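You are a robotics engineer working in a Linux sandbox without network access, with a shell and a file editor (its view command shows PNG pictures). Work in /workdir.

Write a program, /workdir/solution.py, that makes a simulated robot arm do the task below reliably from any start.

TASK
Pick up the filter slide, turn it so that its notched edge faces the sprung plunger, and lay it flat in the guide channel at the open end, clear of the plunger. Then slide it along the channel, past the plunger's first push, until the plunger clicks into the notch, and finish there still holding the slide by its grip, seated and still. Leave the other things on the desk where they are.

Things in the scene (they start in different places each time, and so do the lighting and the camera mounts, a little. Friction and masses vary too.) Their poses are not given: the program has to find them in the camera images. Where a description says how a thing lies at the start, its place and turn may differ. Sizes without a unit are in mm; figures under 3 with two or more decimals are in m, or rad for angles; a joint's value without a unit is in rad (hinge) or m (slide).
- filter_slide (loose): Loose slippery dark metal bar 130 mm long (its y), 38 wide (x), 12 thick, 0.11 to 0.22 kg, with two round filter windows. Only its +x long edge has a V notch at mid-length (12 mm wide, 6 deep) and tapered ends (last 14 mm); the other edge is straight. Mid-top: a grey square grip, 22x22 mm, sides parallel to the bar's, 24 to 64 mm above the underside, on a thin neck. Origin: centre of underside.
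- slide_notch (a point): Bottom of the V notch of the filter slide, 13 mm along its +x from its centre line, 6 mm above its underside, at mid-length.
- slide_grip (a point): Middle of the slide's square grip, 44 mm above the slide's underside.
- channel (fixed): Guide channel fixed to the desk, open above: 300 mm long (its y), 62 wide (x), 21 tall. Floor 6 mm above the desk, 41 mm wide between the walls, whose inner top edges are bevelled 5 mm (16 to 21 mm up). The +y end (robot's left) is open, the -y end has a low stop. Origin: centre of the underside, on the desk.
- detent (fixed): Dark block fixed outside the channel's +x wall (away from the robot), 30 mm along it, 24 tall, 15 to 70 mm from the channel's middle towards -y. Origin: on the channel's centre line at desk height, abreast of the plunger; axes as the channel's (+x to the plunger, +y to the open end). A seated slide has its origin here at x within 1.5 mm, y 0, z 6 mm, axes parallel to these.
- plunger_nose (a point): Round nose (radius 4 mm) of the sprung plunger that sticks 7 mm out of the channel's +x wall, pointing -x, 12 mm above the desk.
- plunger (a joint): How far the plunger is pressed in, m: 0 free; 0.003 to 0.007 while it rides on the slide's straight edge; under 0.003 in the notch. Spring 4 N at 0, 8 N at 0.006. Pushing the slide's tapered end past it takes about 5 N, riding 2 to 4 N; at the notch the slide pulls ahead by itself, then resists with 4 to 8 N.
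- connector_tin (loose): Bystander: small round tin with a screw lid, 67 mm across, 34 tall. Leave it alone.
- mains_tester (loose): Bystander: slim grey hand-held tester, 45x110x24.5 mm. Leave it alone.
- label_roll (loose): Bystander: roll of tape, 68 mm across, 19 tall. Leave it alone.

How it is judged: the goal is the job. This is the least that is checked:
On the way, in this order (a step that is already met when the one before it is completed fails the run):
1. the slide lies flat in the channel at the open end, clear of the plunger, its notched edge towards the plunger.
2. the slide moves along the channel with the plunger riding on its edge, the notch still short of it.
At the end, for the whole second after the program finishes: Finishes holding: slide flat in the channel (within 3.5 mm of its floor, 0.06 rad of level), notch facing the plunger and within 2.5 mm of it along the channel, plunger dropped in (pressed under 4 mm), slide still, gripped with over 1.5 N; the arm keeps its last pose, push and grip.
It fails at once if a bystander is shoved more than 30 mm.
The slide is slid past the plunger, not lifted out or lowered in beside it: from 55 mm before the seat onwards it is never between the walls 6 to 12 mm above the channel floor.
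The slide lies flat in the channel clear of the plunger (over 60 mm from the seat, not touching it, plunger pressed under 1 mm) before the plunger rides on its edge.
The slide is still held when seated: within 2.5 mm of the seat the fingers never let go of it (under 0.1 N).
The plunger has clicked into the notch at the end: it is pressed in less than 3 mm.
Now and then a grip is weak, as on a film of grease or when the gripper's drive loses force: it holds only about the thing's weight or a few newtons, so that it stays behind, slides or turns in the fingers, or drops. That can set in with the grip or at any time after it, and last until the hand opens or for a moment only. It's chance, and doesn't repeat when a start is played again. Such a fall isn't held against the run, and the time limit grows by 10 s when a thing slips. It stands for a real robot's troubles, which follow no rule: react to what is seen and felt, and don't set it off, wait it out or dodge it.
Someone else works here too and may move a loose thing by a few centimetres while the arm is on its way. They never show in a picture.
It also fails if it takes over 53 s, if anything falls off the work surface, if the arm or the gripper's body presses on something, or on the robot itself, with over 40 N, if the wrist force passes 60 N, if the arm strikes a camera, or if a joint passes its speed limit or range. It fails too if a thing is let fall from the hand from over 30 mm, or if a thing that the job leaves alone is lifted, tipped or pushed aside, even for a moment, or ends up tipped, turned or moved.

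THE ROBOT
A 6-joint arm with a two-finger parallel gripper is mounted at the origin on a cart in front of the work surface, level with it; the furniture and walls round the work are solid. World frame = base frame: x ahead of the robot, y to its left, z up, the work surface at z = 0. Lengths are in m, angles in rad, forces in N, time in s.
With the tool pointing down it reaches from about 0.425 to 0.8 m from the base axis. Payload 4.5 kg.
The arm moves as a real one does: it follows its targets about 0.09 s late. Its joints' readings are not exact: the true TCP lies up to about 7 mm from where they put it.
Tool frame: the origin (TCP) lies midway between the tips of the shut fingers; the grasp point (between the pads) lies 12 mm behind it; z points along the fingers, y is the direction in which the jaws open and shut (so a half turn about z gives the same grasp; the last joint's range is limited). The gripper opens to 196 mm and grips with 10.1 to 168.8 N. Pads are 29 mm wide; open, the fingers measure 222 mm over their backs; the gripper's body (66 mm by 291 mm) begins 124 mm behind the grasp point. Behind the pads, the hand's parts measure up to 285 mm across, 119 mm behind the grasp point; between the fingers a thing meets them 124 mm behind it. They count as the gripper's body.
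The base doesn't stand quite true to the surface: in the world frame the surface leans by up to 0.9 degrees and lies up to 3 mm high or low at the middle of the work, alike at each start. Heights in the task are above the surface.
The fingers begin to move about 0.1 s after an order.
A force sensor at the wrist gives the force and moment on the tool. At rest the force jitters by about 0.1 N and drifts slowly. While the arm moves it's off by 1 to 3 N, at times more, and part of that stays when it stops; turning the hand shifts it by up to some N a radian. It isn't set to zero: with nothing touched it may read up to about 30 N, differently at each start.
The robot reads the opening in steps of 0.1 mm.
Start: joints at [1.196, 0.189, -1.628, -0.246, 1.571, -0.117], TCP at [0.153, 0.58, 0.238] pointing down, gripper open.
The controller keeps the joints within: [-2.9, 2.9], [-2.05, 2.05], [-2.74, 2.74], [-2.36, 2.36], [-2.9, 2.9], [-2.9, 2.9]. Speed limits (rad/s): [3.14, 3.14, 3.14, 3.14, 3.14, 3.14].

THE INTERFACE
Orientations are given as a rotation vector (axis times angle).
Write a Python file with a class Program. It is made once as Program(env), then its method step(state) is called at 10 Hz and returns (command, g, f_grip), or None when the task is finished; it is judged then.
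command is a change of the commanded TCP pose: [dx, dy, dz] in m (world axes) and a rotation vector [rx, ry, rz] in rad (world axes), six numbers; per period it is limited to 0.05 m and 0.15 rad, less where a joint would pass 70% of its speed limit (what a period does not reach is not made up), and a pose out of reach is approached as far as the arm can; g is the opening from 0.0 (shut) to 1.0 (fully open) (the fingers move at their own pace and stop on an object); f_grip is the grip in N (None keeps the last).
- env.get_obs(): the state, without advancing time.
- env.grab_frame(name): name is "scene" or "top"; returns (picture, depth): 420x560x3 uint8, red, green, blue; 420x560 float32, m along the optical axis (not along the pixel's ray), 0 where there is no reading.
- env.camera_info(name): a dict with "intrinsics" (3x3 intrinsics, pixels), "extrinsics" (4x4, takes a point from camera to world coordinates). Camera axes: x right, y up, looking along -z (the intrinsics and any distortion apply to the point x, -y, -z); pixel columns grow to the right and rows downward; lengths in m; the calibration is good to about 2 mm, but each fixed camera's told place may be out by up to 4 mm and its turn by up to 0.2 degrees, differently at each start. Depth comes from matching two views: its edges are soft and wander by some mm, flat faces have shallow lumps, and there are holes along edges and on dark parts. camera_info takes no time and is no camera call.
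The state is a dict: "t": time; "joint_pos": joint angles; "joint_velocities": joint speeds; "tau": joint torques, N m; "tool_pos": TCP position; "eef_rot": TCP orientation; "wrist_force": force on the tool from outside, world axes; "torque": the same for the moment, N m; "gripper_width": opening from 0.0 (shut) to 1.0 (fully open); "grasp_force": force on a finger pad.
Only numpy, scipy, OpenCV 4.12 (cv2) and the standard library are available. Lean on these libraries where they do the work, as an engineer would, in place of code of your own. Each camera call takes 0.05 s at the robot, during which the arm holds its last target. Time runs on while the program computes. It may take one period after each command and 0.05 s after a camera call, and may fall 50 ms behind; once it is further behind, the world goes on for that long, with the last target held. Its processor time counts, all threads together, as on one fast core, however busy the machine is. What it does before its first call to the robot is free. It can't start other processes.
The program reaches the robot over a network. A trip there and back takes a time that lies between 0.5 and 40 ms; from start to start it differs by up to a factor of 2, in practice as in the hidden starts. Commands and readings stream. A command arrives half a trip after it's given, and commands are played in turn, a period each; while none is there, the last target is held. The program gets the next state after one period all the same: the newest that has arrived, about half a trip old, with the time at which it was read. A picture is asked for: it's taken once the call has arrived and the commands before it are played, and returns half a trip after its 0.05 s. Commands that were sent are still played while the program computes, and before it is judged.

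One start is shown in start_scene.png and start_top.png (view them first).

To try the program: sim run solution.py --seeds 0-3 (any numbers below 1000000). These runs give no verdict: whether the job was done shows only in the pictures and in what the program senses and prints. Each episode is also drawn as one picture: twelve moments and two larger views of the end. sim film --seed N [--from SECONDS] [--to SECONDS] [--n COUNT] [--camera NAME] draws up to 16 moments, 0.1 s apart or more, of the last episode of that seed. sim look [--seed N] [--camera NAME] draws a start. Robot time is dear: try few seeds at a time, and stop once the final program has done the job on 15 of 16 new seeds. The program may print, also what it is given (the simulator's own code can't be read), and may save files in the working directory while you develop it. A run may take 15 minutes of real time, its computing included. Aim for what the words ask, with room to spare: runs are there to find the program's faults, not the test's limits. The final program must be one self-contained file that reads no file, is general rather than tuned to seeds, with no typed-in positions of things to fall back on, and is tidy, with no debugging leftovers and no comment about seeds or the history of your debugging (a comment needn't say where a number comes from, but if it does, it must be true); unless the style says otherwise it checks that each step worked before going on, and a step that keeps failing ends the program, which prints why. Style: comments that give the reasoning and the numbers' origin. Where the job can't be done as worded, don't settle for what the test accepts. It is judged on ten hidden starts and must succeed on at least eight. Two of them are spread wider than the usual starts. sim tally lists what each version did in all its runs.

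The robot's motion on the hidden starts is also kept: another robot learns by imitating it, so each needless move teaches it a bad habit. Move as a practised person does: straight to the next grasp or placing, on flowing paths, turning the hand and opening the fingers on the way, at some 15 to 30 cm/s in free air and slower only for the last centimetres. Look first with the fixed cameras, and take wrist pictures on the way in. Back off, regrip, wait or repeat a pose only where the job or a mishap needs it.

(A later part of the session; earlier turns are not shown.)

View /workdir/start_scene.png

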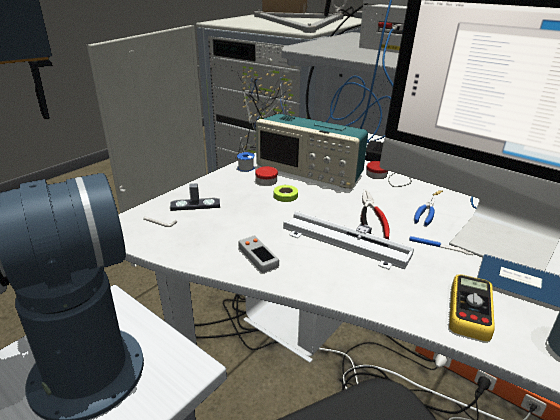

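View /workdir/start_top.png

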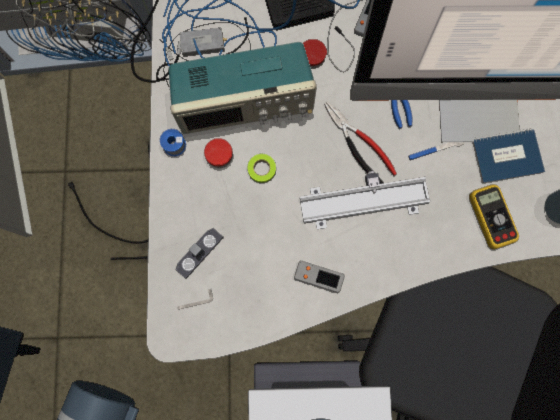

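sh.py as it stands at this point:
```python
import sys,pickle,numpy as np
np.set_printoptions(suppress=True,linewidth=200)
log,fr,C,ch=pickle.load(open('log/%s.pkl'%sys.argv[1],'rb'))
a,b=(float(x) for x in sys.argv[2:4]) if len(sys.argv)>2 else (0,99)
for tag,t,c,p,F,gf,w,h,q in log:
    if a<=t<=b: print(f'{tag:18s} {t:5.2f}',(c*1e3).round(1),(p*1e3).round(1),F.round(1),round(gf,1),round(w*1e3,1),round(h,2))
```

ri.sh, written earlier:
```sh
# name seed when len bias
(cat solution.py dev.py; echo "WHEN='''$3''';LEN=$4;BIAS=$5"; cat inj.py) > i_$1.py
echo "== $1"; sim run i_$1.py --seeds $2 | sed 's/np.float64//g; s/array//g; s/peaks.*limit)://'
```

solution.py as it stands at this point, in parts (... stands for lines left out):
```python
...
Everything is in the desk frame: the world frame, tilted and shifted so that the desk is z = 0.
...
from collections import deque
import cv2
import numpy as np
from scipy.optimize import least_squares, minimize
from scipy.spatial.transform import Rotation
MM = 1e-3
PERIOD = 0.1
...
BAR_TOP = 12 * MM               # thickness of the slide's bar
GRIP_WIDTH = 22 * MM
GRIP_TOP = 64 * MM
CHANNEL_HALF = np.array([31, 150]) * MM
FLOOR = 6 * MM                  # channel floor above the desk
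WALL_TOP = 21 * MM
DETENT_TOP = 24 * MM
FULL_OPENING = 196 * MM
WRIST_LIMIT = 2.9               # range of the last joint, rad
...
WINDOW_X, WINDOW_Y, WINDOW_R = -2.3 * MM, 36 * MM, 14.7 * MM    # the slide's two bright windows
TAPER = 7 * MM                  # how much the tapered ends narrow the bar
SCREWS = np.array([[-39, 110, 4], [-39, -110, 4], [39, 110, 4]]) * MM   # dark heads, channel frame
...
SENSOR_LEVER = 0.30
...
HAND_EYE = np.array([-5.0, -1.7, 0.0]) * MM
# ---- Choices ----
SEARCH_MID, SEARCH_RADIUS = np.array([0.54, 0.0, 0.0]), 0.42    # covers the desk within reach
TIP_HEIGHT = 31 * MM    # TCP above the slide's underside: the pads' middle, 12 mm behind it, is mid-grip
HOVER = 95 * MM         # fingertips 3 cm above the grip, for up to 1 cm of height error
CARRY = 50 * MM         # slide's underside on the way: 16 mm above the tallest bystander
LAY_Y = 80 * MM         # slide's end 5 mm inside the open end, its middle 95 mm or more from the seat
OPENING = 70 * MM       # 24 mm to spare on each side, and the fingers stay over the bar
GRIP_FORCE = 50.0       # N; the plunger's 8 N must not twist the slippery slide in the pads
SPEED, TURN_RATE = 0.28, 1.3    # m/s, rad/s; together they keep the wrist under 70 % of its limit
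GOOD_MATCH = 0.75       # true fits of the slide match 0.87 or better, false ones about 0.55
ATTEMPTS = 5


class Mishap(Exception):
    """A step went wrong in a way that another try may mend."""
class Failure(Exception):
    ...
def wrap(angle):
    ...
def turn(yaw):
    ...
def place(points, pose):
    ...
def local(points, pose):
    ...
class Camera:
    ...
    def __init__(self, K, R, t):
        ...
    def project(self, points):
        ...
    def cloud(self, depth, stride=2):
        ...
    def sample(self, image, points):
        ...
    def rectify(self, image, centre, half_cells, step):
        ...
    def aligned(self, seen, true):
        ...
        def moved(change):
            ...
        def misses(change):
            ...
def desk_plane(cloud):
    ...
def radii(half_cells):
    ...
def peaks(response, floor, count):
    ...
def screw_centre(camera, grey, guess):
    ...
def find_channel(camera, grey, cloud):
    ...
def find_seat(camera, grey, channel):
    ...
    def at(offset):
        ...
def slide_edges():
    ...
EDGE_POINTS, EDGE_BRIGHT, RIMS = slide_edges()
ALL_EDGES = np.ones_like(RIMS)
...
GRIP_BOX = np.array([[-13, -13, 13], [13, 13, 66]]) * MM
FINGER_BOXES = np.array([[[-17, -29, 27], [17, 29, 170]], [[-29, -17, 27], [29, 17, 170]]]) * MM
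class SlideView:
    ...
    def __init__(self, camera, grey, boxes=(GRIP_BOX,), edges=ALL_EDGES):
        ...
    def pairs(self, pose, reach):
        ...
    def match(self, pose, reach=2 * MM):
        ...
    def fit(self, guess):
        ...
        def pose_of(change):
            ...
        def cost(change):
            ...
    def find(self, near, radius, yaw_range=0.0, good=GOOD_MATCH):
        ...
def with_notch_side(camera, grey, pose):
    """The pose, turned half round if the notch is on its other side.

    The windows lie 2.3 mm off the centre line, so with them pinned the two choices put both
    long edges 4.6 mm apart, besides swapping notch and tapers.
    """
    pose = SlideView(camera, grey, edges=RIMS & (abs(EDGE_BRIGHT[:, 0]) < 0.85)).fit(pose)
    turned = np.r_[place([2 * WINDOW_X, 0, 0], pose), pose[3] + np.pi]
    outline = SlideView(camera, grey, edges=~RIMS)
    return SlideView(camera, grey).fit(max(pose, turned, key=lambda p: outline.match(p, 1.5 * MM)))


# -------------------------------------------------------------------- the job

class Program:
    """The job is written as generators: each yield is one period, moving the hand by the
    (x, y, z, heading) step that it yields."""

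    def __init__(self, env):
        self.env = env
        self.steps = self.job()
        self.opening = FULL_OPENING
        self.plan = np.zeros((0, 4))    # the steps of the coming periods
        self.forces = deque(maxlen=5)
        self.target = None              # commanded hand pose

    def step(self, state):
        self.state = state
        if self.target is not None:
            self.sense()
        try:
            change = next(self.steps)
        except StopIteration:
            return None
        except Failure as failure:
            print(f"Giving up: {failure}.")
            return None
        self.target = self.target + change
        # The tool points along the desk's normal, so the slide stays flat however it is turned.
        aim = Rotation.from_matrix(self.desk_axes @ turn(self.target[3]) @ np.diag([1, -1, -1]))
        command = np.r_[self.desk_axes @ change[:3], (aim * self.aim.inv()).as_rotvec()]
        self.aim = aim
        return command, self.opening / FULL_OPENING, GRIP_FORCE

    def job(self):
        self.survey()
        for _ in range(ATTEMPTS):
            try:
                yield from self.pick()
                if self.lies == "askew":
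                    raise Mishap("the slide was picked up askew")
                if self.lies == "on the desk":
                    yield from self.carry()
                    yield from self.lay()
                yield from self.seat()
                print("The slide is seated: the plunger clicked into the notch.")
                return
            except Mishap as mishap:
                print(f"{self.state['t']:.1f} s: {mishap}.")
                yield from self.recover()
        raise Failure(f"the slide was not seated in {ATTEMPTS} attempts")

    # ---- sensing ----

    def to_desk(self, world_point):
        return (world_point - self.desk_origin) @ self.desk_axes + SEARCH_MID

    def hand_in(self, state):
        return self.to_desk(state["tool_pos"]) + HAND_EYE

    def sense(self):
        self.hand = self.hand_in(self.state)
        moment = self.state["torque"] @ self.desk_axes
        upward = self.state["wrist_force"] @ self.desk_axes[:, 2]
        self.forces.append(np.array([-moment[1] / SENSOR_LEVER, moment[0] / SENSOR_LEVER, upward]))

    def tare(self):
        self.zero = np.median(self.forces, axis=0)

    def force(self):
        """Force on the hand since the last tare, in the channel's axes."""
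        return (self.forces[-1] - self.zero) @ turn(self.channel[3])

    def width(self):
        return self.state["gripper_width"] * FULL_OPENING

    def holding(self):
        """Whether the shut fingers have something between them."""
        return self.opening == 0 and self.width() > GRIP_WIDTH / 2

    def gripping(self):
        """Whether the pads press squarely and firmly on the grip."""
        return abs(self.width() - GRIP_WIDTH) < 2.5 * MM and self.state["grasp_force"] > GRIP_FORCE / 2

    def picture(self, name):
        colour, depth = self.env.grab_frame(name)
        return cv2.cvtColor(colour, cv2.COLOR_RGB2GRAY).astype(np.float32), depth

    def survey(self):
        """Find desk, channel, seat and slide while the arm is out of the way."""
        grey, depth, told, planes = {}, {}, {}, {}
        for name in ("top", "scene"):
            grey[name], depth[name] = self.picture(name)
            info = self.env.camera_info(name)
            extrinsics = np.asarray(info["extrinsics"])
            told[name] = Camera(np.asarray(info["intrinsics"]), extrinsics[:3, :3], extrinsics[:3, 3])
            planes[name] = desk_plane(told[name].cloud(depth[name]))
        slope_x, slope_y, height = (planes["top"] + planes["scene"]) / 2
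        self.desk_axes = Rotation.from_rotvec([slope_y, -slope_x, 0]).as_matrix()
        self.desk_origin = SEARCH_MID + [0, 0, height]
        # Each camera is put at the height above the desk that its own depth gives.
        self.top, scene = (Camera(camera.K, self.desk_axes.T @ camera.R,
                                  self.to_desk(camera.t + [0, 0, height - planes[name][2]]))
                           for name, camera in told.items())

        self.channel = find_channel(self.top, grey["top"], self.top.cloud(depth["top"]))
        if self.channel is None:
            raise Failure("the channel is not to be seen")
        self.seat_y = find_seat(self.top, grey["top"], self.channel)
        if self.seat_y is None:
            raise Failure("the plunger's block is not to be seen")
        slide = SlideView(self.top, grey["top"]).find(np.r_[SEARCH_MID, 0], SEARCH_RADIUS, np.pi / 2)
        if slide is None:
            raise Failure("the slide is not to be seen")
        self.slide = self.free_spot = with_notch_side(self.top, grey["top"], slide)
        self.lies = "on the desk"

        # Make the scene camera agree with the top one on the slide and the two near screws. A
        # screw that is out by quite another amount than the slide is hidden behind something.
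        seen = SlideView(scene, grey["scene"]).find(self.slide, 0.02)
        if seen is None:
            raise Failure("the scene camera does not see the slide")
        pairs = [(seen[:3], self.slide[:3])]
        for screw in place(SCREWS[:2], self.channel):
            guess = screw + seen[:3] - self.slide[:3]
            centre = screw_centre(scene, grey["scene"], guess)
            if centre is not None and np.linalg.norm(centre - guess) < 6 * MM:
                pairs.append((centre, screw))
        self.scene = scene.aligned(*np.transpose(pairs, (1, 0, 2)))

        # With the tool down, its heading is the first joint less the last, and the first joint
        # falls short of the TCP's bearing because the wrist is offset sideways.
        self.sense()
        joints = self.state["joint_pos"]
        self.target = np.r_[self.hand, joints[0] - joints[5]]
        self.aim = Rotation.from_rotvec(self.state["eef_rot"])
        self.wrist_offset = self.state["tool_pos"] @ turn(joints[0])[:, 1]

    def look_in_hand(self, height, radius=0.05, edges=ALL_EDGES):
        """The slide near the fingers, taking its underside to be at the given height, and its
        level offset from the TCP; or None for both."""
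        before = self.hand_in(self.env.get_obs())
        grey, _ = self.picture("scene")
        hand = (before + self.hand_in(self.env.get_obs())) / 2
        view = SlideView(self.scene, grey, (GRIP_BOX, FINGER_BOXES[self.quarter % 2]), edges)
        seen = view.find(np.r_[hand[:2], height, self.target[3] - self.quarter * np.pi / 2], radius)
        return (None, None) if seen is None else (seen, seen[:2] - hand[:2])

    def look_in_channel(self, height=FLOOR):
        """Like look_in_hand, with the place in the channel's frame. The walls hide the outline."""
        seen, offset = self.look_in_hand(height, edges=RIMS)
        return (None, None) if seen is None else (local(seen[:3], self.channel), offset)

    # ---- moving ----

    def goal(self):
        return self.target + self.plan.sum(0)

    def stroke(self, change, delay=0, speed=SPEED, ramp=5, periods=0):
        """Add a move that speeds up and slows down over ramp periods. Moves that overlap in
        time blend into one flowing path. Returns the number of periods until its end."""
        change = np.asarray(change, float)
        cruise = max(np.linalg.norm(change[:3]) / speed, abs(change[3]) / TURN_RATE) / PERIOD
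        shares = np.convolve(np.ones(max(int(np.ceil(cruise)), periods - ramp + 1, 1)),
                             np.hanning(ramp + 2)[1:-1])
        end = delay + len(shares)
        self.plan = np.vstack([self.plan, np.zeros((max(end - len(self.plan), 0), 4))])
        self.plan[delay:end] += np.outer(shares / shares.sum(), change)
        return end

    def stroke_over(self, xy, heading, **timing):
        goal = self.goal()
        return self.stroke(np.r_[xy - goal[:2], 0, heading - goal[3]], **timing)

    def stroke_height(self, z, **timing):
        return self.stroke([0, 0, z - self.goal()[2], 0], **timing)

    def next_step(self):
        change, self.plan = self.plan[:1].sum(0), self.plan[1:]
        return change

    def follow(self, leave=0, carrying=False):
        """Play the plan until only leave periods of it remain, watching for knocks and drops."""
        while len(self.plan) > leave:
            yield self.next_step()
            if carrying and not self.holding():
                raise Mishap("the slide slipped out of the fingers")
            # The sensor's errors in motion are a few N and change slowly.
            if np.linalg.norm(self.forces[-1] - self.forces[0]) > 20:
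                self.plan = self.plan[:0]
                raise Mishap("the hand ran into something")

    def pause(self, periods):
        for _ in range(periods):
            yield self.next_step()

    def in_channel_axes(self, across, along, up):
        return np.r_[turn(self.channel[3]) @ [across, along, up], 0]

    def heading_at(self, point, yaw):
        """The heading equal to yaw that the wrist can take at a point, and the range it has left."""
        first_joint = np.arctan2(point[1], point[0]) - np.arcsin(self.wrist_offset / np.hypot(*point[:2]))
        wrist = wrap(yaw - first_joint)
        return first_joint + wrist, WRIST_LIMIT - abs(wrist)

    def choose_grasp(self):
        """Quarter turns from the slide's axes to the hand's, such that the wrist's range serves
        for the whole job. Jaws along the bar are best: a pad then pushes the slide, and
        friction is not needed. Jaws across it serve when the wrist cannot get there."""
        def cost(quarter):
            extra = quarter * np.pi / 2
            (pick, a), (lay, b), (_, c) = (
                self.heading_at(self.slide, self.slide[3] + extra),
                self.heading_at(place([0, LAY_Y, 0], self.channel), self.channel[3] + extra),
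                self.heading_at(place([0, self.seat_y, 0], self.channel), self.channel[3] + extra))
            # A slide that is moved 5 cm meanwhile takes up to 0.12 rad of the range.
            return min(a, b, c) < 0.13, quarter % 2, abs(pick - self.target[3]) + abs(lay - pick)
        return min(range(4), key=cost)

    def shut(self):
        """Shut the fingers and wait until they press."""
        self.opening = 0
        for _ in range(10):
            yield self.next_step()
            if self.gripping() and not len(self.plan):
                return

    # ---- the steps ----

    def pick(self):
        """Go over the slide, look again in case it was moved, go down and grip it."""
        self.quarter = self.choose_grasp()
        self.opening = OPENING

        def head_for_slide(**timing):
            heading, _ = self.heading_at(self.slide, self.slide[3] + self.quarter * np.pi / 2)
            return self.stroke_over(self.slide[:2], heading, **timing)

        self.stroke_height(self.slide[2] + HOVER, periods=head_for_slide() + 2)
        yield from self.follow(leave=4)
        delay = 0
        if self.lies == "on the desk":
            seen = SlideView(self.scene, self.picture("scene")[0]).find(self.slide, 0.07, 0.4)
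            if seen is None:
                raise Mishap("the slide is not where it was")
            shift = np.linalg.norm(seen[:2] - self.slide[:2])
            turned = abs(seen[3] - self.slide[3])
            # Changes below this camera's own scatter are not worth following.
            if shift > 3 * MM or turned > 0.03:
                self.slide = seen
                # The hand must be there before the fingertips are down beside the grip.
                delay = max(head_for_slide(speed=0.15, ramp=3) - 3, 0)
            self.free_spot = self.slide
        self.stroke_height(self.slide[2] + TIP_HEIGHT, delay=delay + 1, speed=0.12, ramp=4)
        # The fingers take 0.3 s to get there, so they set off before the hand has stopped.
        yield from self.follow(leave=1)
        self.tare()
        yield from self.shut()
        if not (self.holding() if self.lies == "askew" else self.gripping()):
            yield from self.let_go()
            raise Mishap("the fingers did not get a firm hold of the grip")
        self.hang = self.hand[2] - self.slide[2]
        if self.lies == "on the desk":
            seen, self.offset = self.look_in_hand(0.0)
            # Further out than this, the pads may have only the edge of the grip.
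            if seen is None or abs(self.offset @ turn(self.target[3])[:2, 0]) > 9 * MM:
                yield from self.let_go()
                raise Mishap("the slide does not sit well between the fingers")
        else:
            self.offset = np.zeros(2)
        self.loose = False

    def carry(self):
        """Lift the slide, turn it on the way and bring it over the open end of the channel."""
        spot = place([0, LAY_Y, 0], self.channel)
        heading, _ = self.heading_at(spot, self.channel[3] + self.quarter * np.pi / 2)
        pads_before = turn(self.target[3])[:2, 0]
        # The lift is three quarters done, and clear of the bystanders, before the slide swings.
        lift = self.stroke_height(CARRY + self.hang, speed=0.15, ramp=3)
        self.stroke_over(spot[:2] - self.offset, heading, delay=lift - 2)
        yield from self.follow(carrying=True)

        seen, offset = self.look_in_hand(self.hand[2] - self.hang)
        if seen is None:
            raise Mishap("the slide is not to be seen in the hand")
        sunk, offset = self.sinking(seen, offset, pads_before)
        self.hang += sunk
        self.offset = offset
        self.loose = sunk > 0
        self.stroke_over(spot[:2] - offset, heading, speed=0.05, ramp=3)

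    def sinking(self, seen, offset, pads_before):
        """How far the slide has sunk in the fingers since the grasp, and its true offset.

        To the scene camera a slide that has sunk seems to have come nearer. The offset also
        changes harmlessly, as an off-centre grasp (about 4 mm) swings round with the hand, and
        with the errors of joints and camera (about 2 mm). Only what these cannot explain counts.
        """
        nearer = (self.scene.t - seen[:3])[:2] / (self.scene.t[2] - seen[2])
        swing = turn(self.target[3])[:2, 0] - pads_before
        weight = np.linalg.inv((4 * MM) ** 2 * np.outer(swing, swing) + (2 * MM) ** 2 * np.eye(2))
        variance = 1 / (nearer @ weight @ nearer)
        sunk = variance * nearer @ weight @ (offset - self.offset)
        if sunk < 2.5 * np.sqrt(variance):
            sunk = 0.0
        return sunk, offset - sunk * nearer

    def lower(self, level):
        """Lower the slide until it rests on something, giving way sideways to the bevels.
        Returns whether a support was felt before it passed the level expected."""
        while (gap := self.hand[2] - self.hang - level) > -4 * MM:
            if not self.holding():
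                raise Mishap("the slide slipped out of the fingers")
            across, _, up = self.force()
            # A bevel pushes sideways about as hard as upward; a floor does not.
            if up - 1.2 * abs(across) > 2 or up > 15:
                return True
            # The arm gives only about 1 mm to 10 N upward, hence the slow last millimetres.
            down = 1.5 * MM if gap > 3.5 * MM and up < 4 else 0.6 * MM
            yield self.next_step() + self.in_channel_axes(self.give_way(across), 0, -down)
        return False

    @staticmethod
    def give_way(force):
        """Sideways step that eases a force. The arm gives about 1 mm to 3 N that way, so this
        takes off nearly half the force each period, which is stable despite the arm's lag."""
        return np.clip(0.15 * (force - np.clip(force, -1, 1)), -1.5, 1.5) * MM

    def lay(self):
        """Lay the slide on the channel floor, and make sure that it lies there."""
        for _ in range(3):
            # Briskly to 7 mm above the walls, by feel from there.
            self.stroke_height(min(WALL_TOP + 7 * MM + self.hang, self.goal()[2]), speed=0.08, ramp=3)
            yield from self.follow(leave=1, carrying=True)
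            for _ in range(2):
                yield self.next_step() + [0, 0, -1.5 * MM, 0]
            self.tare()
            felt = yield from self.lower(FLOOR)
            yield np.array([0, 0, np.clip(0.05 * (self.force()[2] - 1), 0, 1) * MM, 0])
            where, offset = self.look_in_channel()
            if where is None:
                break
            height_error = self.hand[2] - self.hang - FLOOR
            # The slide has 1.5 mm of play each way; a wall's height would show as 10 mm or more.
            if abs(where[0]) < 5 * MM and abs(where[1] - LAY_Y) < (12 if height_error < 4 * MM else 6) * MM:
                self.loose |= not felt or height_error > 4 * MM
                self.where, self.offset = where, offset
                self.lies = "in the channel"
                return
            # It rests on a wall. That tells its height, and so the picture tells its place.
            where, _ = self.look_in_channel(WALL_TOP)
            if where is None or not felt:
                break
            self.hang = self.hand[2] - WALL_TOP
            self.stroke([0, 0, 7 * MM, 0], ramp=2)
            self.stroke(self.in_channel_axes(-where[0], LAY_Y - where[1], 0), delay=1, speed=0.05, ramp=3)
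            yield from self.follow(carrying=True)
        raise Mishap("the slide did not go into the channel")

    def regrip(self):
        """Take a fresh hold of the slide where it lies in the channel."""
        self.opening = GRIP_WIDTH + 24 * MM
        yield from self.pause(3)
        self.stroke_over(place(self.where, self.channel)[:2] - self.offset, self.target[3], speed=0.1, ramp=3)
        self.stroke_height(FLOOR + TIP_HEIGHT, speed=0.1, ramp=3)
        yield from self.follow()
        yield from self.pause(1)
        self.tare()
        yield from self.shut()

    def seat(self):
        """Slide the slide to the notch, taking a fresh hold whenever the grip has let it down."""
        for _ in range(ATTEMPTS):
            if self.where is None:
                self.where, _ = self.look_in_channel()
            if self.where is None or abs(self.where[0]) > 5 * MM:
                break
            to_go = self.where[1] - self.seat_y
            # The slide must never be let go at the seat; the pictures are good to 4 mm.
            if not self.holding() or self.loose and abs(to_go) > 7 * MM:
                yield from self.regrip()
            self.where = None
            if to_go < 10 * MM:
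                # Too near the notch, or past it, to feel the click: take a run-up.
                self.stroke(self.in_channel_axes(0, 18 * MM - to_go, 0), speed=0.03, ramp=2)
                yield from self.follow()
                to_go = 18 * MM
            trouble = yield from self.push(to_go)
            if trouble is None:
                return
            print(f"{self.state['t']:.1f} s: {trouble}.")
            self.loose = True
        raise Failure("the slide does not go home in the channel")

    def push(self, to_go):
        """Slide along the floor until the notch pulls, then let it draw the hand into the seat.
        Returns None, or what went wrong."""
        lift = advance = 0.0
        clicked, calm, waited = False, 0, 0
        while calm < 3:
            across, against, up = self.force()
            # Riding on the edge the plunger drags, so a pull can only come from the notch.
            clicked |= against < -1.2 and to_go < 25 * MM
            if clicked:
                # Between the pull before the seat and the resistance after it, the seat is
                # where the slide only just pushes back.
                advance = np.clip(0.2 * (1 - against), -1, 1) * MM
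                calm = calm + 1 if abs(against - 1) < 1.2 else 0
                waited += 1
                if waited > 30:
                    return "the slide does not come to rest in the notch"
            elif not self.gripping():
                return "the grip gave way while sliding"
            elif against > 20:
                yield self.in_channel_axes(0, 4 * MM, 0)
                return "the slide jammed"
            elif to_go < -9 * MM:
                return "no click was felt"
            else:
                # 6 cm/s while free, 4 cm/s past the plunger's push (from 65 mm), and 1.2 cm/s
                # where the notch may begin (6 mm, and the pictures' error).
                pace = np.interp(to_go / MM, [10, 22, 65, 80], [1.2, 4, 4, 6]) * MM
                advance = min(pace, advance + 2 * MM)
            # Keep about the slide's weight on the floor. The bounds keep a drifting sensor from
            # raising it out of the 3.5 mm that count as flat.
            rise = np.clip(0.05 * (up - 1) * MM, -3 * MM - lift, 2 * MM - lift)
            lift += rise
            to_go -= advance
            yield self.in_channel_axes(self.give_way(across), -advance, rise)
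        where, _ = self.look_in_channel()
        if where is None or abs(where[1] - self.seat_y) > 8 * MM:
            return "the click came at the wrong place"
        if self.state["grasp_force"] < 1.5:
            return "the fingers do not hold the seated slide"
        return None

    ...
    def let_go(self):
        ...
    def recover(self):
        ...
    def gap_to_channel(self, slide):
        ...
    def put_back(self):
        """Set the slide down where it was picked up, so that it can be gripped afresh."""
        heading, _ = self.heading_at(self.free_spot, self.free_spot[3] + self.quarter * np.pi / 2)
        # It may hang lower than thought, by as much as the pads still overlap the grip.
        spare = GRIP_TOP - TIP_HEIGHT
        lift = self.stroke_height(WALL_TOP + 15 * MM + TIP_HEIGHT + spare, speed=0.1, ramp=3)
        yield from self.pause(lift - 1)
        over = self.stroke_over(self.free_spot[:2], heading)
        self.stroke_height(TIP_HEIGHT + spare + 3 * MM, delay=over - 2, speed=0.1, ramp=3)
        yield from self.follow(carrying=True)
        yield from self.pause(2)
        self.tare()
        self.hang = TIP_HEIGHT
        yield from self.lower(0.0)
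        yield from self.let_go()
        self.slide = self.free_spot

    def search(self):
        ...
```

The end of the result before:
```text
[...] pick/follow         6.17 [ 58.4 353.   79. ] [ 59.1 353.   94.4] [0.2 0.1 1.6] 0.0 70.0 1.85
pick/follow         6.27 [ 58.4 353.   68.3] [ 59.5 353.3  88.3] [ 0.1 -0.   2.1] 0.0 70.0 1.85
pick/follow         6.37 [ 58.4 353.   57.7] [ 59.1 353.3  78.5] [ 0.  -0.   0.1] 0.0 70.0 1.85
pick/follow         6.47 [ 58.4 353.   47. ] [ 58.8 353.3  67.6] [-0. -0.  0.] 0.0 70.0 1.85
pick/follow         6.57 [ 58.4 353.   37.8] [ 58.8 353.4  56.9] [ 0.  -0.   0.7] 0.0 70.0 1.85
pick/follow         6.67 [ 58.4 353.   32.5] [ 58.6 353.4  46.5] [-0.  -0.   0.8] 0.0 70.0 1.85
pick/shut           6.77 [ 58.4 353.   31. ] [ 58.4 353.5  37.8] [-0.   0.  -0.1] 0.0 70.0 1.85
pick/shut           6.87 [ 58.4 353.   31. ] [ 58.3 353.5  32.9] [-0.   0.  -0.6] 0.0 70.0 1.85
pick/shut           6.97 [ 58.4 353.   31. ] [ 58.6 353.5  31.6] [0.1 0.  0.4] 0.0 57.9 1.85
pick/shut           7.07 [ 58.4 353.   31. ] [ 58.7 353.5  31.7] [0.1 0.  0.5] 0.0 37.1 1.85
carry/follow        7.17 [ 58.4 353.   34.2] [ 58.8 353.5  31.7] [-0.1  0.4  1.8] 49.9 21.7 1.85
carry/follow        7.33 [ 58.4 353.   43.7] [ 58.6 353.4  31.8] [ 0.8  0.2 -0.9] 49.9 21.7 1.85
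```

```bash
cd /workdir; python3 sh.py 548_79 14.8 17 | tail -14; python3 - <<'E'
s=open('solution.py').read()
def R(a,b):
    global s
    assert s.count(a)==1,a
    s=s.replace(a,b)
R('''GRIP_FORCE = 50.0       # N; the plunger's 8 N must not twist the slippery slide in the pads
''','''FIRM_GRIP = 50.0        # N; the plunger's 8 N must not twist the slippery slide in the pads
LIGHT_GRIP = 16.0       # N, for setting down: in a hard landing the pads slip long before 60 N
''')
R('''        self.opening = FULL_OPENING
''','''        self.opening, self.grip = FULL_OPENING, FIRM_GRIP
''')
R("FULL_OPENING, GRIP_FORCE","FULL_OPENING, self.grip")
R('self.state["grasp_force"] > GRIP_FORCE / 2','self.state["grasp_force"] > 0.75 * LIGHT_GRIP')
R('''        self.opening = 0
''','''        self.opening, self.grip = 0, FIRM_GRIP
''')
R('''        self.sense()
        joints =''','''        self.sense()
        self.tare()
        joints =''')
R('''            # The sensor's errors in motion are a few N and change slowly.
            if np.linalg.norm(self.forces[-1] - self.forces[0]) > 20:
''','''            # The sensor's errors in motion are a few N. A force that is easing is no knock.
            before, now = (np.linalg.norm(self.forces[i] - self.zero) for i in (-2, -1))
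            if now > max(before, 20):
''')
a=s.index("    def lower(self");b=s.index("    @staticmethod")
s=s[:a]+'''    def lower(self, level):
        """Lower the slide until it rests on something, stepping sideways off the channel's
        bevels. Returns whether a support was felt before it passed the level expected."""
        sidesteps = 0
        while (gap := self.hand[2] - self.hang - level) > -4 * MM:
            if not self.holding():
                raise Mishap("the slide slipped out of the fingers")
            across, _, up = self.force()
            if up < 2:
                # Flat contact gives only 1 mm to some 20 N, hence the slow last millimetres.
                down = 1.3 * MM if gap > 3 * MM else 0.5 * MM
                yield self.next_step() + self.in_channel_axes(self.give_way(across), 0, -down)
                continue
            # The target runs ahead of the hand: take that lead back before the force builds up.
            back = max(self.hand[2] - self.target[2] - 1.2 * MM, 0) + min(0.03 * (up - 2), 1) * MM
            # Only a bevel pushes sideways much, and it is 10 to 15 mm above the floor and 5 mm wide.
            if level == FLOOR and gap > 6 * MM and abs(across) > 0.25 * up and sidesteps < 6:
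                sidesteps += 1
                # A hard knock on one edge may have rolled the slide in the light grip.
                self.loose |= up > 15
                yield self.in_channel_axes(np.sign(across) * 1.2 * MM, 0, back)
            else:
                yield np.array([0, 0, back, 0])
                return True
        return False

'''+s[b:]
a=s.index("    def lay(self");b=s.index("    def regrip")
s=s[:a]+'''    def lay(self):
        """Lay the slide on the channel floor, and make sure that it lies there."""
        self.grip = LIGHT_GRIP
        for _ in range(3):
            # Briskly to 8 mm above the walls, by feel from there.
            self.stroke_height(min(WALL_TOP + 8 * MM + self.hang, self.goal()[2]), speed=0.08, ramp=3)
            yield from self.follow(leave=1, carrying=True)
            for _ in range(2):
                yield self.next_step() + [0, 0, -1.3 * MM, 0]
            self.tare()
            felt = yield from self.lower(FLOOR)
            where, offset = self.look_in_channel()
            if where is None:
                break
            height = self.hand[2] - self.hang
            too_high = height > FLOOR + 4 * MM
            # The slide has 1.5 mm of play each way. Were it up on a wall it would seem 10 mm or
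            # more further from the camera, both across the channel and along it.
            if abs(where[0]) < 5 * MM and abs(where[1] - LAY_Y) < (6 if too_high else 12) * MM:
                self.loose |= too_high or not felt
                self.where, self.offset = where, offset
                return
            # It rests on a wall. That tells its height, and so the picture tells its place.
            height = np.clip(height, WALL_TOP - 5 * MM, WALL_TOP)
            where, _ = self.look_in_channel(height)
            if where is None or not felt:
                break
            self.hang, self.loose = self.hand[2] - height, True
            self.stroke_height(WALL_TOP + 8 * MM + self.hang, ramp=2)
            self.stroke(self.in_channel_axes(-where[0], LAY_Y - where[1], 0), delay=1, speed=0.05, ramp=3)
            yield from self.follow(leave=1, carrying=True)
        raise Mishap("the slide did not go into the channel")

'''+s[b:]
R('''        for _ in range(ATTEMPTS):
            if self.where is None:''','''        self.grip = FIRM_GRIP
        for _ in range(ATTEMPTS):
            if self.where is None:''')
R('''        while calm < 3:
''','''        while True:
''')
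R('''                # Between the pull before the seat and the resistance after it, the seat is
                # where the slide only just pushes back.
                advance = np.clip(0.2 * (1 - against), -1, 1) * MM
                calm = calm + 1 if abs(against - 1) < 1.2 else 0
                waited += 1
''','''                # Follow the pull until the slide pushes back with 1.8 N: more than floor friction
                # leaves against the pull, and well under the 4 N that climb out of the notch.
                advance = np.clip(0.2 * (1.8 - against), -1, 1) * MM
                calm = calm + 1 if abs(against - 1.8) < 1 else 0
                if calm == 3:
                    break
                waited += 1
''')
R('''        self.hang = TIP_HEIGHT
        yield from self.lower(0.0)''','''        self.hang = TIP_HEIGHT
        yield from self.lower(0.0)''')
R('''        yield from self.follow(carrying=True)
        yield from self.pause(2)
''','''        yield from self.follow(carrying=True)
        self.grip = LIGHT_GRIP
        yield from self.pause(2)
''')
R('''        # It may hang lower than thought,''','''        self.grip = FIRM_GRIP
        # It may hang lower than thought,''')
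open('solution.py','w').write(s)
E
bash ri.sh G 7 "False" 0 5;python3 sh.py 488_118 6.8 10.2
bash ri.sh H 6 "False" 0 10; python3 sh.py 552_126 7 12
```

```text
seat/push          14.86 [  4.  -45.8  37.9] [  4.1 -43.3  38.3] [-0.4  4.1  1.8] 49.9 21.7 0.22
seat/push          14.96 [  4.  -47.   37.9] [  4.1 -44.5  38.3] [-0.3  4.   1.1] 49.9 21.7 0.22
seat/push          15.06 [  4.  -48.2  37.9] [  4.1 -45.7  38.4] [-0.3  3.9  1. ] 49.9 21.7 0.22
seat/push          15.16 [  4.  -49.4  37.9] [  4.1 -46.9  38.4] [-0.2  2.9  0.7] 49.9 21.7 0.22
seat/push          15.26 [  4.  -50.6  37.8] [  4.1 -48.3  38.5] [ 0.1  1.5 -0.4] 49.9 21.7 0.22
seat/push          15.36 [  4.3 -51.6  37.7] [  4.1 -50.7  38.9] [ 3.4 -6.5 -1.5] 49.9 21.7 0.22
seat/push          15.46 [  4.3 -52.6  37.6] [  4.3 -52.7  39.3] [ 0.6 -4.9  0.6] 49.9 21.7 0.22
seat/push          15.56 [  4.3 -53.4  37.6] [  4.2 -53.2  38.8] [ 0.6 -2.9  0.6] 49.9 21.7 0.22
seat/push          15.66 [  4.1 -53.6  37.8] [  4.3 -53.3  38.5] [-2.5 -0.4  4.5] 49.9 21.7 0.22
seat/push          15.76 [  3.8 -53.7  38. ] [  4.3 -53.4  38.4] [-3.2  0.5  5.6] 49.9 21.7 0.22
seat/push          15.86 [  3.4 -53.7  38.3] [  4.3 -53.5  38.3] [-3.2  1.1  7.5] 49.9 21.7 0.22
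seat/push          15.96 [  3.4 -53.8  38.6] [  4.3 -53.4  38.3] [-1.5  0.5  6. ] 49.9 21.7 0.22
                   16.06 [  3.4 -53.8  38.6] [  4.1 -53.4  38.4] [ 1.5 -0.9 -0.4] 49.9 21.7 0.22
== G
seed 7: ran (14.65 s, 0.23 s of it while the program computed)
   {'wrist_N': 9.1, 'joint_speed': 0.3}
  printed:
      look 3.8 (([ -2.2, 342.8,   0. ]), ([ 1.7, -2.1]), (0.004))
      look 6.2 (([-0.1, 84.2, 50.5]), ([1.8, 0.3]), (0.01))
      look 9.3 (([ 1.8, 80.7,  6. ]), ([3. , 0.5]), (-0.059))
      look 13.3 (([ -1. , -23.6,   6. ]), ([2.8, 1.2]), (-0.058))
    The slide is seated: the plunger clicked into the notch.
      log 488_118 quarter 0 seat -20.2 F [0.1 2.2 2.5] gf 50.0
seed 7 drawn, picture: /workdir/pics/film_46_7.png
1 run
lay/lower           6.82 [-6.7 79.4 56.8] [-6.8 79.9 59.9] [ 0.   0.  -0.9] 16.0 21.8 -0.13
lay/lower           6.92 [-6.7 79.4 55.5] [-6.6 79.9 58.5] [ 0.   0.  -0.5] 16.0 21.8 -0.13
lay/lower           7.02 [-6.7 79.4 54.2] [-6.5 79.8 57.3] [ 0.  -0.  -0.3] 16.0 21.8 -0.13
lay/lower           7.12 [-6.7 79.4 52.9] [-6.6 79.8 56. ] [ 0.  -0.  -0.5] 16.0 21.8 -0.13
lay/lower           7.22 [-6.7 79.4 51.6] [-6.6 79.8 54.7] [ 0.   0.  -0.3] 16.0 21.8 -0.13
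lay/lower           7.32 [-6.7 79.4 50.3] [-6.6 79.8 53.3] [ 0.   0.  -0.3] 16.0 21.8 -0.13
lay/lower           7.42 [-6.7 79.4 49. ] [-6.6 79.8 52. ] [ 0.   0.  -0.5] 16.0 21.8 -0.13
lay/lower           7.52 [-6.7 79.4 47.7] [-6.6 79.8 50.7] [0.4 0.1 0. ] 16.0 21.8 -0.13
lay/lower           7.62 [-5.5 79.4 48.7] [-6.  79.8 49.9] [1.9 0.5 2.2] 16.0 21.8 -0.13
lay/lower           7.72 [-4.3 79.4 48.8] [-5.6 79.7 49.3] [3.1 0.9 3.6] 16.0 21.8 -0.13
lay/lower           7.82 [-4.3 79.4 47.5] [-5.3 79.7 49.2] [1.3 0.4 1.5] 16.0 21.8 -0.13
lay/lower           7.92 [-3.1 79.4 47.5] [-4.8 79.7 48.7] [2.  0.3 2.4] 16.0 21.8 -0.13
lay/lower           8.02 [-1.9 79.4 47.5] [-4.1 79.6 48. ] [1.8 0.5 2.3] 16.0 21.8 -0.13
lay/lower           8.12 [-1.9 79.4 46.2] [-3.4 79.6 47.6] [-0. -0. -1.] 16.0 21.8 -0.13
lay/lower           8.22 [-1.9 79.4 44.9] [-2.5 79.5 47.2] [ 0.2 -0.1 -0.5] 16.0 21.8 -0.13
lay/lower           8.32 [-1.9 79.4 43.6] [-2.  79.6 46.3] [-0. -0. -1.] 16.0 21.8 -0.13
lay/lower           8.42 [-1.9 79.4 42.3] [-1.5 79.6 45.4] [ 0.1 -0.  -0.6] 16.0 21.8 -0.13
lay/lower           8.52 [-1.9 79.4 41. ] [-1.6 79.7 44.1] [ 0.  -0.  -0.5] 16.0 21.8 -0.13
lay/lower           8.62 [-1.9 79.4 39.7] [-1.7 79.8 42.7] [ 0.  -0.  -0.3] 16.0 21.8 -0.13
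lay/lower           8.72 [-1.9 79.4 38.4] [-1.7 79.8 41.4] [ 0.   0.  -0.9] 16.0 21.8 -0.13
lay/lower           8.82 [-1.9 79.4 37.9] [-1.8 79.8 40.1] [ 0.  -0.  -0.7] 16.0 21.8 -0.13
lay/lower           8.92 [-1.9 79.4 37.4] [-1.8 79.8 38.9] [ 0.  -0.  -1.1] 16.0 21.8 -0.13
lay/lower           9.02 [-1.9 79.4 36.9] [-1.8 79.8 38.4] [ 0.   0.  -0.7] 16.0 21.8 -0.13
lay/lower           9.12 [-1.9 79.4 36.4] [-1.7 79.8 37.9] [-0.2  0.   0.2] 16.0 21.8 -0.13
lay/lower           9.22 [-1.9 79.4 36.6] [-1.4 79.8 37.8] [-1.3  1.   4.3] 16.0 21.8 -0.13
seat/push           9.32 [-1.9 77.4 36.9] [-1.2 79.8 37.6] [-1.3  0.7  5.6] 16.0 21.8 -0.13
seat/push           9.48 [-1.9 73.4 37.1] [-1.2 79.7 37.6] [-0.8  2.6  5.4] 50.0 21.7 -0.13
seat/push           9.58 [-1.9 67.4 37.3] [-1.1 78.  37.5] [-0.5  3.1  6. ] 50.0 21.7 -0.13
seat/push           9.68 [-1.9 61.4 37.5] [-1.1 73.9 37.6] [-0.3  2.5  5. ] 50.0 21.7 -0.13
seat/push           9.78 [-1.9 55.4 37.6] [-1.5 67.9 37.6] [-0.3  1.8  3.1] 50.0 21.7 -0.13
seat/push           9.88 [-1.9 49.8 37.7] [-1.9 61.7 37.7] [-0.2  1.1  2.1] 50.0 21.7 -0.13
seat/push           9.98 [-1.9 45.  37.7] [-2.1 55.4 37.7] [-0.1  0.6  0.7] 50.0 21.7 -0.13
seat/push          10.08 [-1.9 40.8 37.6] [-2.2 49.7 37.8] [-0.   0.2 -0.6] 50.0 21.7 -0.13
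seat/push          10.18 [-1.9 36.8 37.5] [-2.2 44.8 37.8] [ 0.  -0.  -0.9] 50.0 21.7 -0.13
== H
seed 6: ran (19.02 s, 0.2 s of it while the program computed)
   {'wrist_N': 14.78, 'joint_speed': 0.34}
  printed:
      look 3.8 (([-101.3,  284.4,    0. ]), ([-0.8, -0.9]), (0.002))
      look 6.4 (([ 1.9, 81.6, 50.7]), ([ 1.6, -0.7]), (0.016))
      look 7.8 (([ 8.5, 92.3,  6. ]), ([19.6, 10.2]), (-0.006))
      look 7.8 (([-8. , 79.9, 20.6]), ([ 2.4, -1.1]), (-0.034))
      look 10.9 (([ 1. , 80.2,  6. ]), ([ 2.2, -1. ]), (-0.022))
    12.2 s: the grip gave way while sliding.
      look 12.2 (([ 0.9, 78. ,  6. ]), ([ 2.1, -0.4]), (-0.023))
      look 17.6 (([ -0.3, -36.8,   6. ]), ([2.9, 0.5]), (-0.029))
    The slide is seated: the plunger clicked into the notch.
      log 552_126 quarter 0 seat -33.5 F [ 2.   2.  -0.2] gf 50.0
seed 6 drawn, picture: /workdir/pics/film_47_6.png
1 run
lay                 7.00 [-11.6  80.6  58.2] [-10.7  81.2  62.6] [-0.6 -0.3 -2.3] 16.0 21.8 -0.06
lay/lower           7.10 [-11.6  80.6  56.9] [-11.6  81.1  59.8] [ 0. -0.  0.] 16.0 21.8 -0.06
lay/lower           7.20 [-11.6  80.6  55.6] [-11.5  81.1  58.5] [ 0.1 -0.   0.3] 16.0 21.8 -0.06
lay/lower           7.30 [-11.6  80.6  54.3] [-11.4  81.   57.3] [0.1 0.  0.9] 16.0 21.8 -0.06
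lay/lower           7.40 [-11.6  80.6  53. ] [-11.5  81.1  56. ] [ 0.1 -0.   0.7] 16.0 21.8 -0.06
lay/lower           7.50 [-11.6  80.6  51.7] [-11.5  81.   54.7] [ 0.1 -0.   0.1] 16.0 21.8 -0.06
lay/lower           7.60 [-11.6  80.6  50.4] [-11.5  81.1  53.4] [ 0.1 -0.   0.2] 16.0 21.8 -0.06
lay/lower           7.70 [-11.6  80.6  51.6] [-10.9  80.9  52.7] [-1.2  0.4  7.5] 16.0 21.8 -0.06
lay/follow          7.80 [-11.6  80.6  56.2] [-10.4  80.9  52.4] [-1.7  1.2  9.1] 16.0 21.8 -0.06
lay/follow          8.02 [-10.6  80.7  60.8] [-11.5  81.   52.6] [ 0.4  0.  -0.2] 16.0 21.8 -0.06
lay/follow          8.12 [-7.6 80.7 60.8] [-12.6  81.1  55.4] [-0.1  0.  -0.4] 16.0 21.8 -0.06
lay/follow          8.22 [-4.6 80.7 60.8] [-10.3  80.7  60. ] [ 0.1 -0.   1.5] 16.0 21.8 -0.06
lay/follow          8.32 [-3.6 80.7 60.8] [-6.9 80.5 61.9] [0.2 0.  0.9] 16.0 21.8 -0.06
lay/follow          8.42 [-3.6 80.7 60.8] [-4.4 80.7 61.9] [0.3 0.  0.3] 16.0 21.8 -0.06
lay                 8.52 [-3.6 80.7 59.5] [-3.6 80.8 61.6] [0.2 0.  0.3] 16.0 21.8 -0.06
lay                 8.62 [-3.6 80.7 58.2] [-3.7 81.  61.1] [0.  0.1 0.5] 16.0 21.8 -0.06
lay/lower           8.72 [-3.6 80.7 56.9] [-3.2 81.  60.2] [0.  0.  0.5] 16.0 21.8 -0.06
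lay/lower           8.82 [-3.6 80.7 55.6] [-3.2 81.  58.9] [-0.1 -0.   0. ] 16.0 21.8 -0.06
lay/lower           8.92 [-3.6 80.7 54.3] [-3.4 81.1 57.4] [-0.1 -0.  -0.1] 16.0 21.8 -0.06
lay/lower           9.02 [-3.6 80.7 53. ] [-3.4 81.1 56. ] [-0.1  0.   0.2] 16.0 21.8 -0.06
lay/lower           9.12 [-3.6 80.7 51.7] [-3.5 81.1 54.7] [-0.1  0.  -0.4] 16.0 21.8 -0.06
lay/lower           9.22 [-3.6 80.7 50.4] [-3.5 81.2 53.3] [-0.1 -0.  -0.4] 16.0 21.8 -0.06
lay/lower           9.32 [-3.6 80.7 49.1] [-3.5 81.2 52. ] [-0.1 -0.  -0. ] 16.0 21.8 -0.06
lay/lower           9.42 [-3.6 80.7 47.8] [-3.5 81.2 50.7] [-0.  -0.  -0.6] 16.0 21.8 -0.06
lay/lower           9.52 [-3.6 80.7 46.5] [-3.5 81.2 49.4] [-0.1 -0.  -0.3] 16.0 21.8 -0.06
lay/lower           9.62 [-3.6 80.7 45.2] [-3.5 81.2 48.2] [0.7 0.2 1. ] 16.0 21.8 -0.06
lay/lower           9.72 [-2.4 80.7 46.3] [-2.9 81.1 47.4] [1.5 0.3 3.2] 16.0 21.8 -0.06
lay/lower           9.82 [-1.9 80.7 45. ] [-2.9 81.2 46.4] [ 4.4  0.1 -0.7] 16.0 21.8 -0.06
lay/lower           9.92 [-1.9 80.7 43.7] [-2.6 81.1 46.1] [0.5 0.  0.4] 16.0 21.8 -0.06
lay/lower          10.02 [-1.9 80.7 42.4] [-2.6 81.1 44.8] [ 1.   0.1 -0.2] 16.0 21.8 -0.06
lay/lower          10.12 [-1.9 80.7 41.1] [-2.  81.  43.8] [-0.  -0.   0.2] 16.0 21.8 -0.06
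lay/lower          10.22 [-1.9 80.7 39.8] [-1.7 81.  42.8] [-0.1 -0.   0.4] 16.0 21.8 -0.06
lay/lower          10.32 [-1.9 80.7 38.5] [-1.7 81.1 41.5] [-0.1 -0.  -0. ] 16.0 21.8 -0.06
lay/lower          10.42 [-1.9 80.7 38. ] [-1.8 81.1 40.1] [-0.1 -0.1 -0.1] 16.0 21.8 -0.06
lay/lower          10.52 [-1.9 80.7 37.5] [-1.8 81.2 39. ] [-0.1 -0.  -0.2] 16.0 21.8 -0.06
lay/lower          10.62 [-1.9 80.7 37. ] [-1.8 81.1 38.4] [-0.1 -0.1  0.1] 16.0 21.8 -0.06
lay/lower          10.72 [-1.9 80.7 36.5] [-1.8 81.1 37.9] [-0.1 -0.1  0.1] 16.0 21.8 -0.06
lay/lower          10.82 [-1.9 80.7 36.5] [-1.6 81.1 37.7] [-0.5  0.3  2.8] 16.0 21.8 -0.06
seat/regrip/pause  10.92 [-1.9 80.7 36.5] [-1.3 81.1 37.6] [-0.7  0.5  5. ] 16.0 21.8 -0.06
seat/regrip/pause  11.08 [-1.9 80.7 36.5] [-1.2 81.1 37.6] [-0.5  0.2  6.2] 50.0 21.7 -0.06
seat/regrip/pause  11.18 [-1.9 80.7 36.5] [-1.7 81.1 37. ] [-0.1 -0.   1.5] 0.0 33.8 -0.06
seat/regrip/follow 11.28 [-1.8 80.8 36.6] [-1.8 81.2 36.9] [-0.1 -0.   2. ] 0.0 44.4 -0.06
seat/regrip/follow 11.38 [-1.4 81.  36.9] [-1.8 81.2 36.9] [-0.  -0.   2.1] 0.0 45.9 -0.06
seat/regrip/follow 11.48 [-1.2 81.1 37. ] [-2.1 81.3 36.7] [-0.1 -0.1  2.1] 0.0 46.0 -0.06
seat/regrip/pause  11.58 [-1.2 81.1 37. ] [-2.  81.4 36.8] [-0.1 -0.1  1.8] 0.0 46.0 -0.06
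seat/regrip/shut   11.68 [-1.2 81.1 37. ] [-1.6 81.5 37.1] [ 0.   0.  -0.1] 0.0 46.0 -0.06
seat/regrip/shut   11.78 [-1.2 81.1 37. ] [-1.4 81.5 37.2] [-0.   0.   0.1] 0.0 46.0 -0.06
seat/regrip/shut   11.88 [-1.2 81.1 37. ] [-1.3 81.5 37.3] [-0.  0.  0.] 0.0 33.9 -0.06
seat/push          11.98 [-1.2 79.1 36.9] [-1.2 81.5 37.4] [-0.1  0.6 -0.3] 50.0 21.7 -0.06
```

```bash
cd /workdir; python3 sh.py 552_126 11.8 13.6;python3 sh.py 552_126 16.3 18; sed -i 's/sidesteps < 6/sidesteps < 8/' solution.py
bash ri.sh D 9 "tag.startswith('carry') and p[1]<95" 3 0
bash ri.sh E 12 "tag.startswith('carry') and p[1]<215" 3 0
bash ri.sh F 0 "tag.startswith('seat') and y<50" 9 0
bash ri.sh I 11 "tag.startswith('lay') and p[2]<60" 3 0
```

```text
seat/regrip/shut   11.88 [-1.2 81.1 37. ] [-1.3 81.5 37.3] [-0.  0.  0.] 0.0 33.9 -0.06
seat/push          11.98 [-1.2 79.1 36.9] [-1.2 81.5 37.4] [-0.1  0.6 -0.3] 50.0 21.7 -0.06
seat/push          12.08 [-1.2 75.1 36.9] [-1.3 81.4 37.3] [-0.1  1.1 -0.3] 50.0 21.7 -0.06
seat/regrip/pause  12.18 [-1.2 75.1 36.9] [-1.2 79.5 37.4] [ 0.   0.8 -0.7] 9.0 22.0 -0.06
seat/regrip/pause  12.35 [-1.2 75.1 36.9] [-1.2 75.9 37.4] [-0.   0.4 -0.3] 4.6 22.0 -0.06
seat/regrip/pause  12.45 [-1.2 75.1 36.9] [-1.1 75.6 37.5] [-0.  -0.   0.1] 0.0 34.0 -0.06
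seat/regrip/follow 12.55 [-1.3 76.  36.9] [-1.1 75.6 37.5] [-0.  -0.   0.2] 0.0 44.5 -0.06
seat/regrip/follow 12.65 [-1.4 77.9 37. ] [-1.1 75.6 37.5] [-0.  -0.   0.2] 0.0 45.9 -0.06
seat/regrip/follow 12.75 [-1.4 78.9 37. ] [-1.1 76.2 37.5] [-0.  -0.1 -0.1] 0.0 46.0 -0.06
seat/regrip/pause  12.85 [-1.4 78.9 37. ] [-1.1 77.8 37.5] [-0.   0.1 -0.4] 0.0 46.0 -0.06
seat/regrip/shut   12.95 [-1.4 78.9 37. ] [-1.  78.8 37.5] [ 0.   0.1 -0.1] 0.0 46.0 -0.06
seat/regrip/shut   13.05 [-1.4 78.9 37. ] [-1.  79.1 37.5] [ 0.   0.  -0.3] 0.0 46.0 -0.06
seat/regrip/shut   13.15 [-1.4 78.9 37. ] [-1.  79.1 37.5] [ 0.   0.  -0.4] 0.0 33.9 -0.06
seat/push          13.25 [-1.4 76.9 37. ] [-1.1 79.2 37.5] [0.1 0.4 0.7] 50.0 21.7 -0.06
seat/push          13.35 [-1.4 72.9 37. ] [-1.1 79.1 37.5] [0.  1.6 2.3] 50.0 21.7 -0.06
seat/push          13.45 [-1.4 66.9 37.2] [-1.1 77.3 37.5] [0.1 1.8 3.7] 50.0 21.7 -0.06
seat/push          13.55 [-1.4 60.9 37.2] [-1.2 72.9 37.5] [0.1 1.4 2.1] 50.0 21.7 -0.06
seat/push          16.35 [ -3.5 -31.8  37. ] [ -3.2 -29.3  37.6] [-0.1  3.   2.2] 50.0 21.7 -0.06
seat/push          16.45 [ -3.5 -33.   37. ] [ -3.2 -30.6  37.6] [1.1 1.9 1. ] 50.0 21.7 -0.06
seat/push          16.55 [ -3.4 -34.2  36.9] [ -3.2 -31.8  37.6] [1.8 1.  0.1] 50.0 21.7 -0.06
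seat/push          16.65 [ -3.1 -35.2  36.8] [ -3.2 -34.   37.8] [ 2.9 -5.1 -0.5] 50.0 21.7 -0.06
seat/push          16.75 [ -2.9 -36.1  36.8] [ -3.2 -35.7  37.8] [ 2.1 -2.5 -0.3] 50.0 21.7 -0.06
seat/push          16.85 [ -3.1 -36.6  37. ] [ -3.  -36.1  37.6] [-2.5 -1.   6.2] 50.0 21.7 -0.06
seat/push          16.95 [ -3.2 -37.1  37.2] [ -2.9 -36.4  37.6] [-1.3 -0.8  4.4] 50.0 21.7 -0.06
seat/push          17.05 [ -3.2 -37.5  37.4] [ -2.9 -36.5  37.6] [-1.1  0.2  5.3] 50.0 21.7 -0.06
seat/push          17.15 [ -3.2 -37.8  37.5] [ -3.  -36.7  37.6] [0.4 0.3 3.5] 50.0 21.7 -0.06
seat/push          17.25 [ -3.2 -38.   37.7] [ -3.  -36.8  37.6] [1.1 0.5 3.3] 50.0 21.7 -0.06
seat/push          17.35 [ -3.1 -38.3  37.7] [ -3.  -37.1  37.6] [1.8 0.6 2.4] 50.0 21.7 -0.06
seat/push          17.45 [ -3.  -38.4  37.8] [ -3.  -37.3  37.7] [1.6 1.2 2.8] 50.0 21.7 -0.06
seat/push          17.55 [ -2.8 -38.4  37.8] [ -3.1 -37.4  37.7] [2.3 1.6 0.9] 50.0 21.7 -0.06
                   17.65 [ -2.8 -38.4  37.8] [ -3.1 -37.5  37.8] [ 2.   2.  -0.2] 50.0 21.7 -0.06
== D
seed 9: stopped at 6.74 s: the force at the wrist passed 60 N (6.74 s, 0.38 s of it while the program computed)
   {'wrist_N': 61.16, 'joint_speed': 0.3}; upsets: ['filter_slide was moved 22 mm at 2.6 s']
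  printed:
      look 4.5 (([ 13.8, 238.8,   0. ]), ([ 4.9, -2. ]), (0.013))
      inject 6.1333 [-4. 90. 83.]
      look 6.2 (([-2.6, 85.1, 51.1]), ([1.4, 1.2]), (0.009))
    6.7 s: the hand ran into something.
seed 9 drawn, picture: /workdir/pics/film_48_9.png
1 run
== E
seed 12: ran (21.26 s, 0.17 s of it while the program computed)
   {'wrist_N': 8.93, 'joint_speed': 0.36}
  printed:
      look 4.0 (([108.6, 275.8,   0. ]), ([0.8, 0.2]), (-0.003))
      inject 5.4167 [ 71. 209.  82.]
    6.0 s: the slide slipped out of the fingers.
      look 10.8 (([ 53.9, 181.9,   0. ]), ([-1.8,  0.1]), (0.006))
      look 12.6 (([-1.7, 83.6, 50.4]), ([-3.5,  2.5]), (0.012))
      look 15.2 (([ 1.3, 80.4,  6. ]), ([-2.8,  2.4]), (-0.028))
      look 19.9 (([ -1.5, -59.1,   6. ]), ([-3.8,  4. ]), (-0.013))
    The slide is seated: the plunger clicked into the notch.
      log 447_57 quarter 0 seat -56.0 F [-0.8  2.7  2.8] gf 50.0
seed 12 drawn, picture: /workdir/pics/film_49_12.png
1 run
== F
seed 0: ran (16.99 s, 0.31 s of it while the program computed)
   {'wrist_N': 15.51, 'joint_speed': 0.34}
  printed:
      look 3.8 (([-112.3,  422.1,    0. ]), ([3.8, 1.1]), (-0.013))
      look 7.3 (([-3.3, 77. , 51.5]), ([-0.3, -2.5]), (0.01))
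      look 9.9 (([ 0.8, 81.4,  6. ]), ([ 0.2, -1.7]), (-0.021))
      inject 11.2583 [-2. 29. 39.]
    11.5 s: the grip gave way while sliding.
      look 11.5 (([-2.5, 22.6,  6. ]), ([0.3, 4.4]), (-0.006))
      look 15.6 (([ -2.5, -21.7,   6. ]), ([-0.4, -1.9]), (-0.016))
    The slide is seated: the plunger clicked into the notch.
      log 559_130 quarter 3 seat -18.5 F [ 3.7  1.1 -1.9] gf 49.9
seed 0 drawn, picture: /workdir/pics/film_50_0.png
1 run
== I
seed 11: ran (14.28 s, 0.25 s of it while the program computed)
   {'wrist_N': 10.54, 'joint_speed': 0.5}
  printed:
      look 4.7 (([ 23.5, 366.5,   0. ]), ([-3.5,  3.3]), (-0.007))
      look 7.2 (([-6.8, 80.2, 50.7]), ([-10.8,   3.7]), (-0.02))
      inject 7.85 [11. 79. 60.]
      look 8.2 (([ 4.5, 81.3,  6. ]), ([-6.5,  3.6]), (-0.012))
      look 12.9 (([ -0.5, -19.2,   6. ]), ([-10. ,   3.7]), (-0.003))
    The slide is seated: the plunger clicked into the notch.
      log 503_199 quarter 0 seat -17.0 F [1.1 1.1 3.9] gf 49.9
seed 11 drawn, picture: /workdir/pics/film_51_11.png
1 run
```

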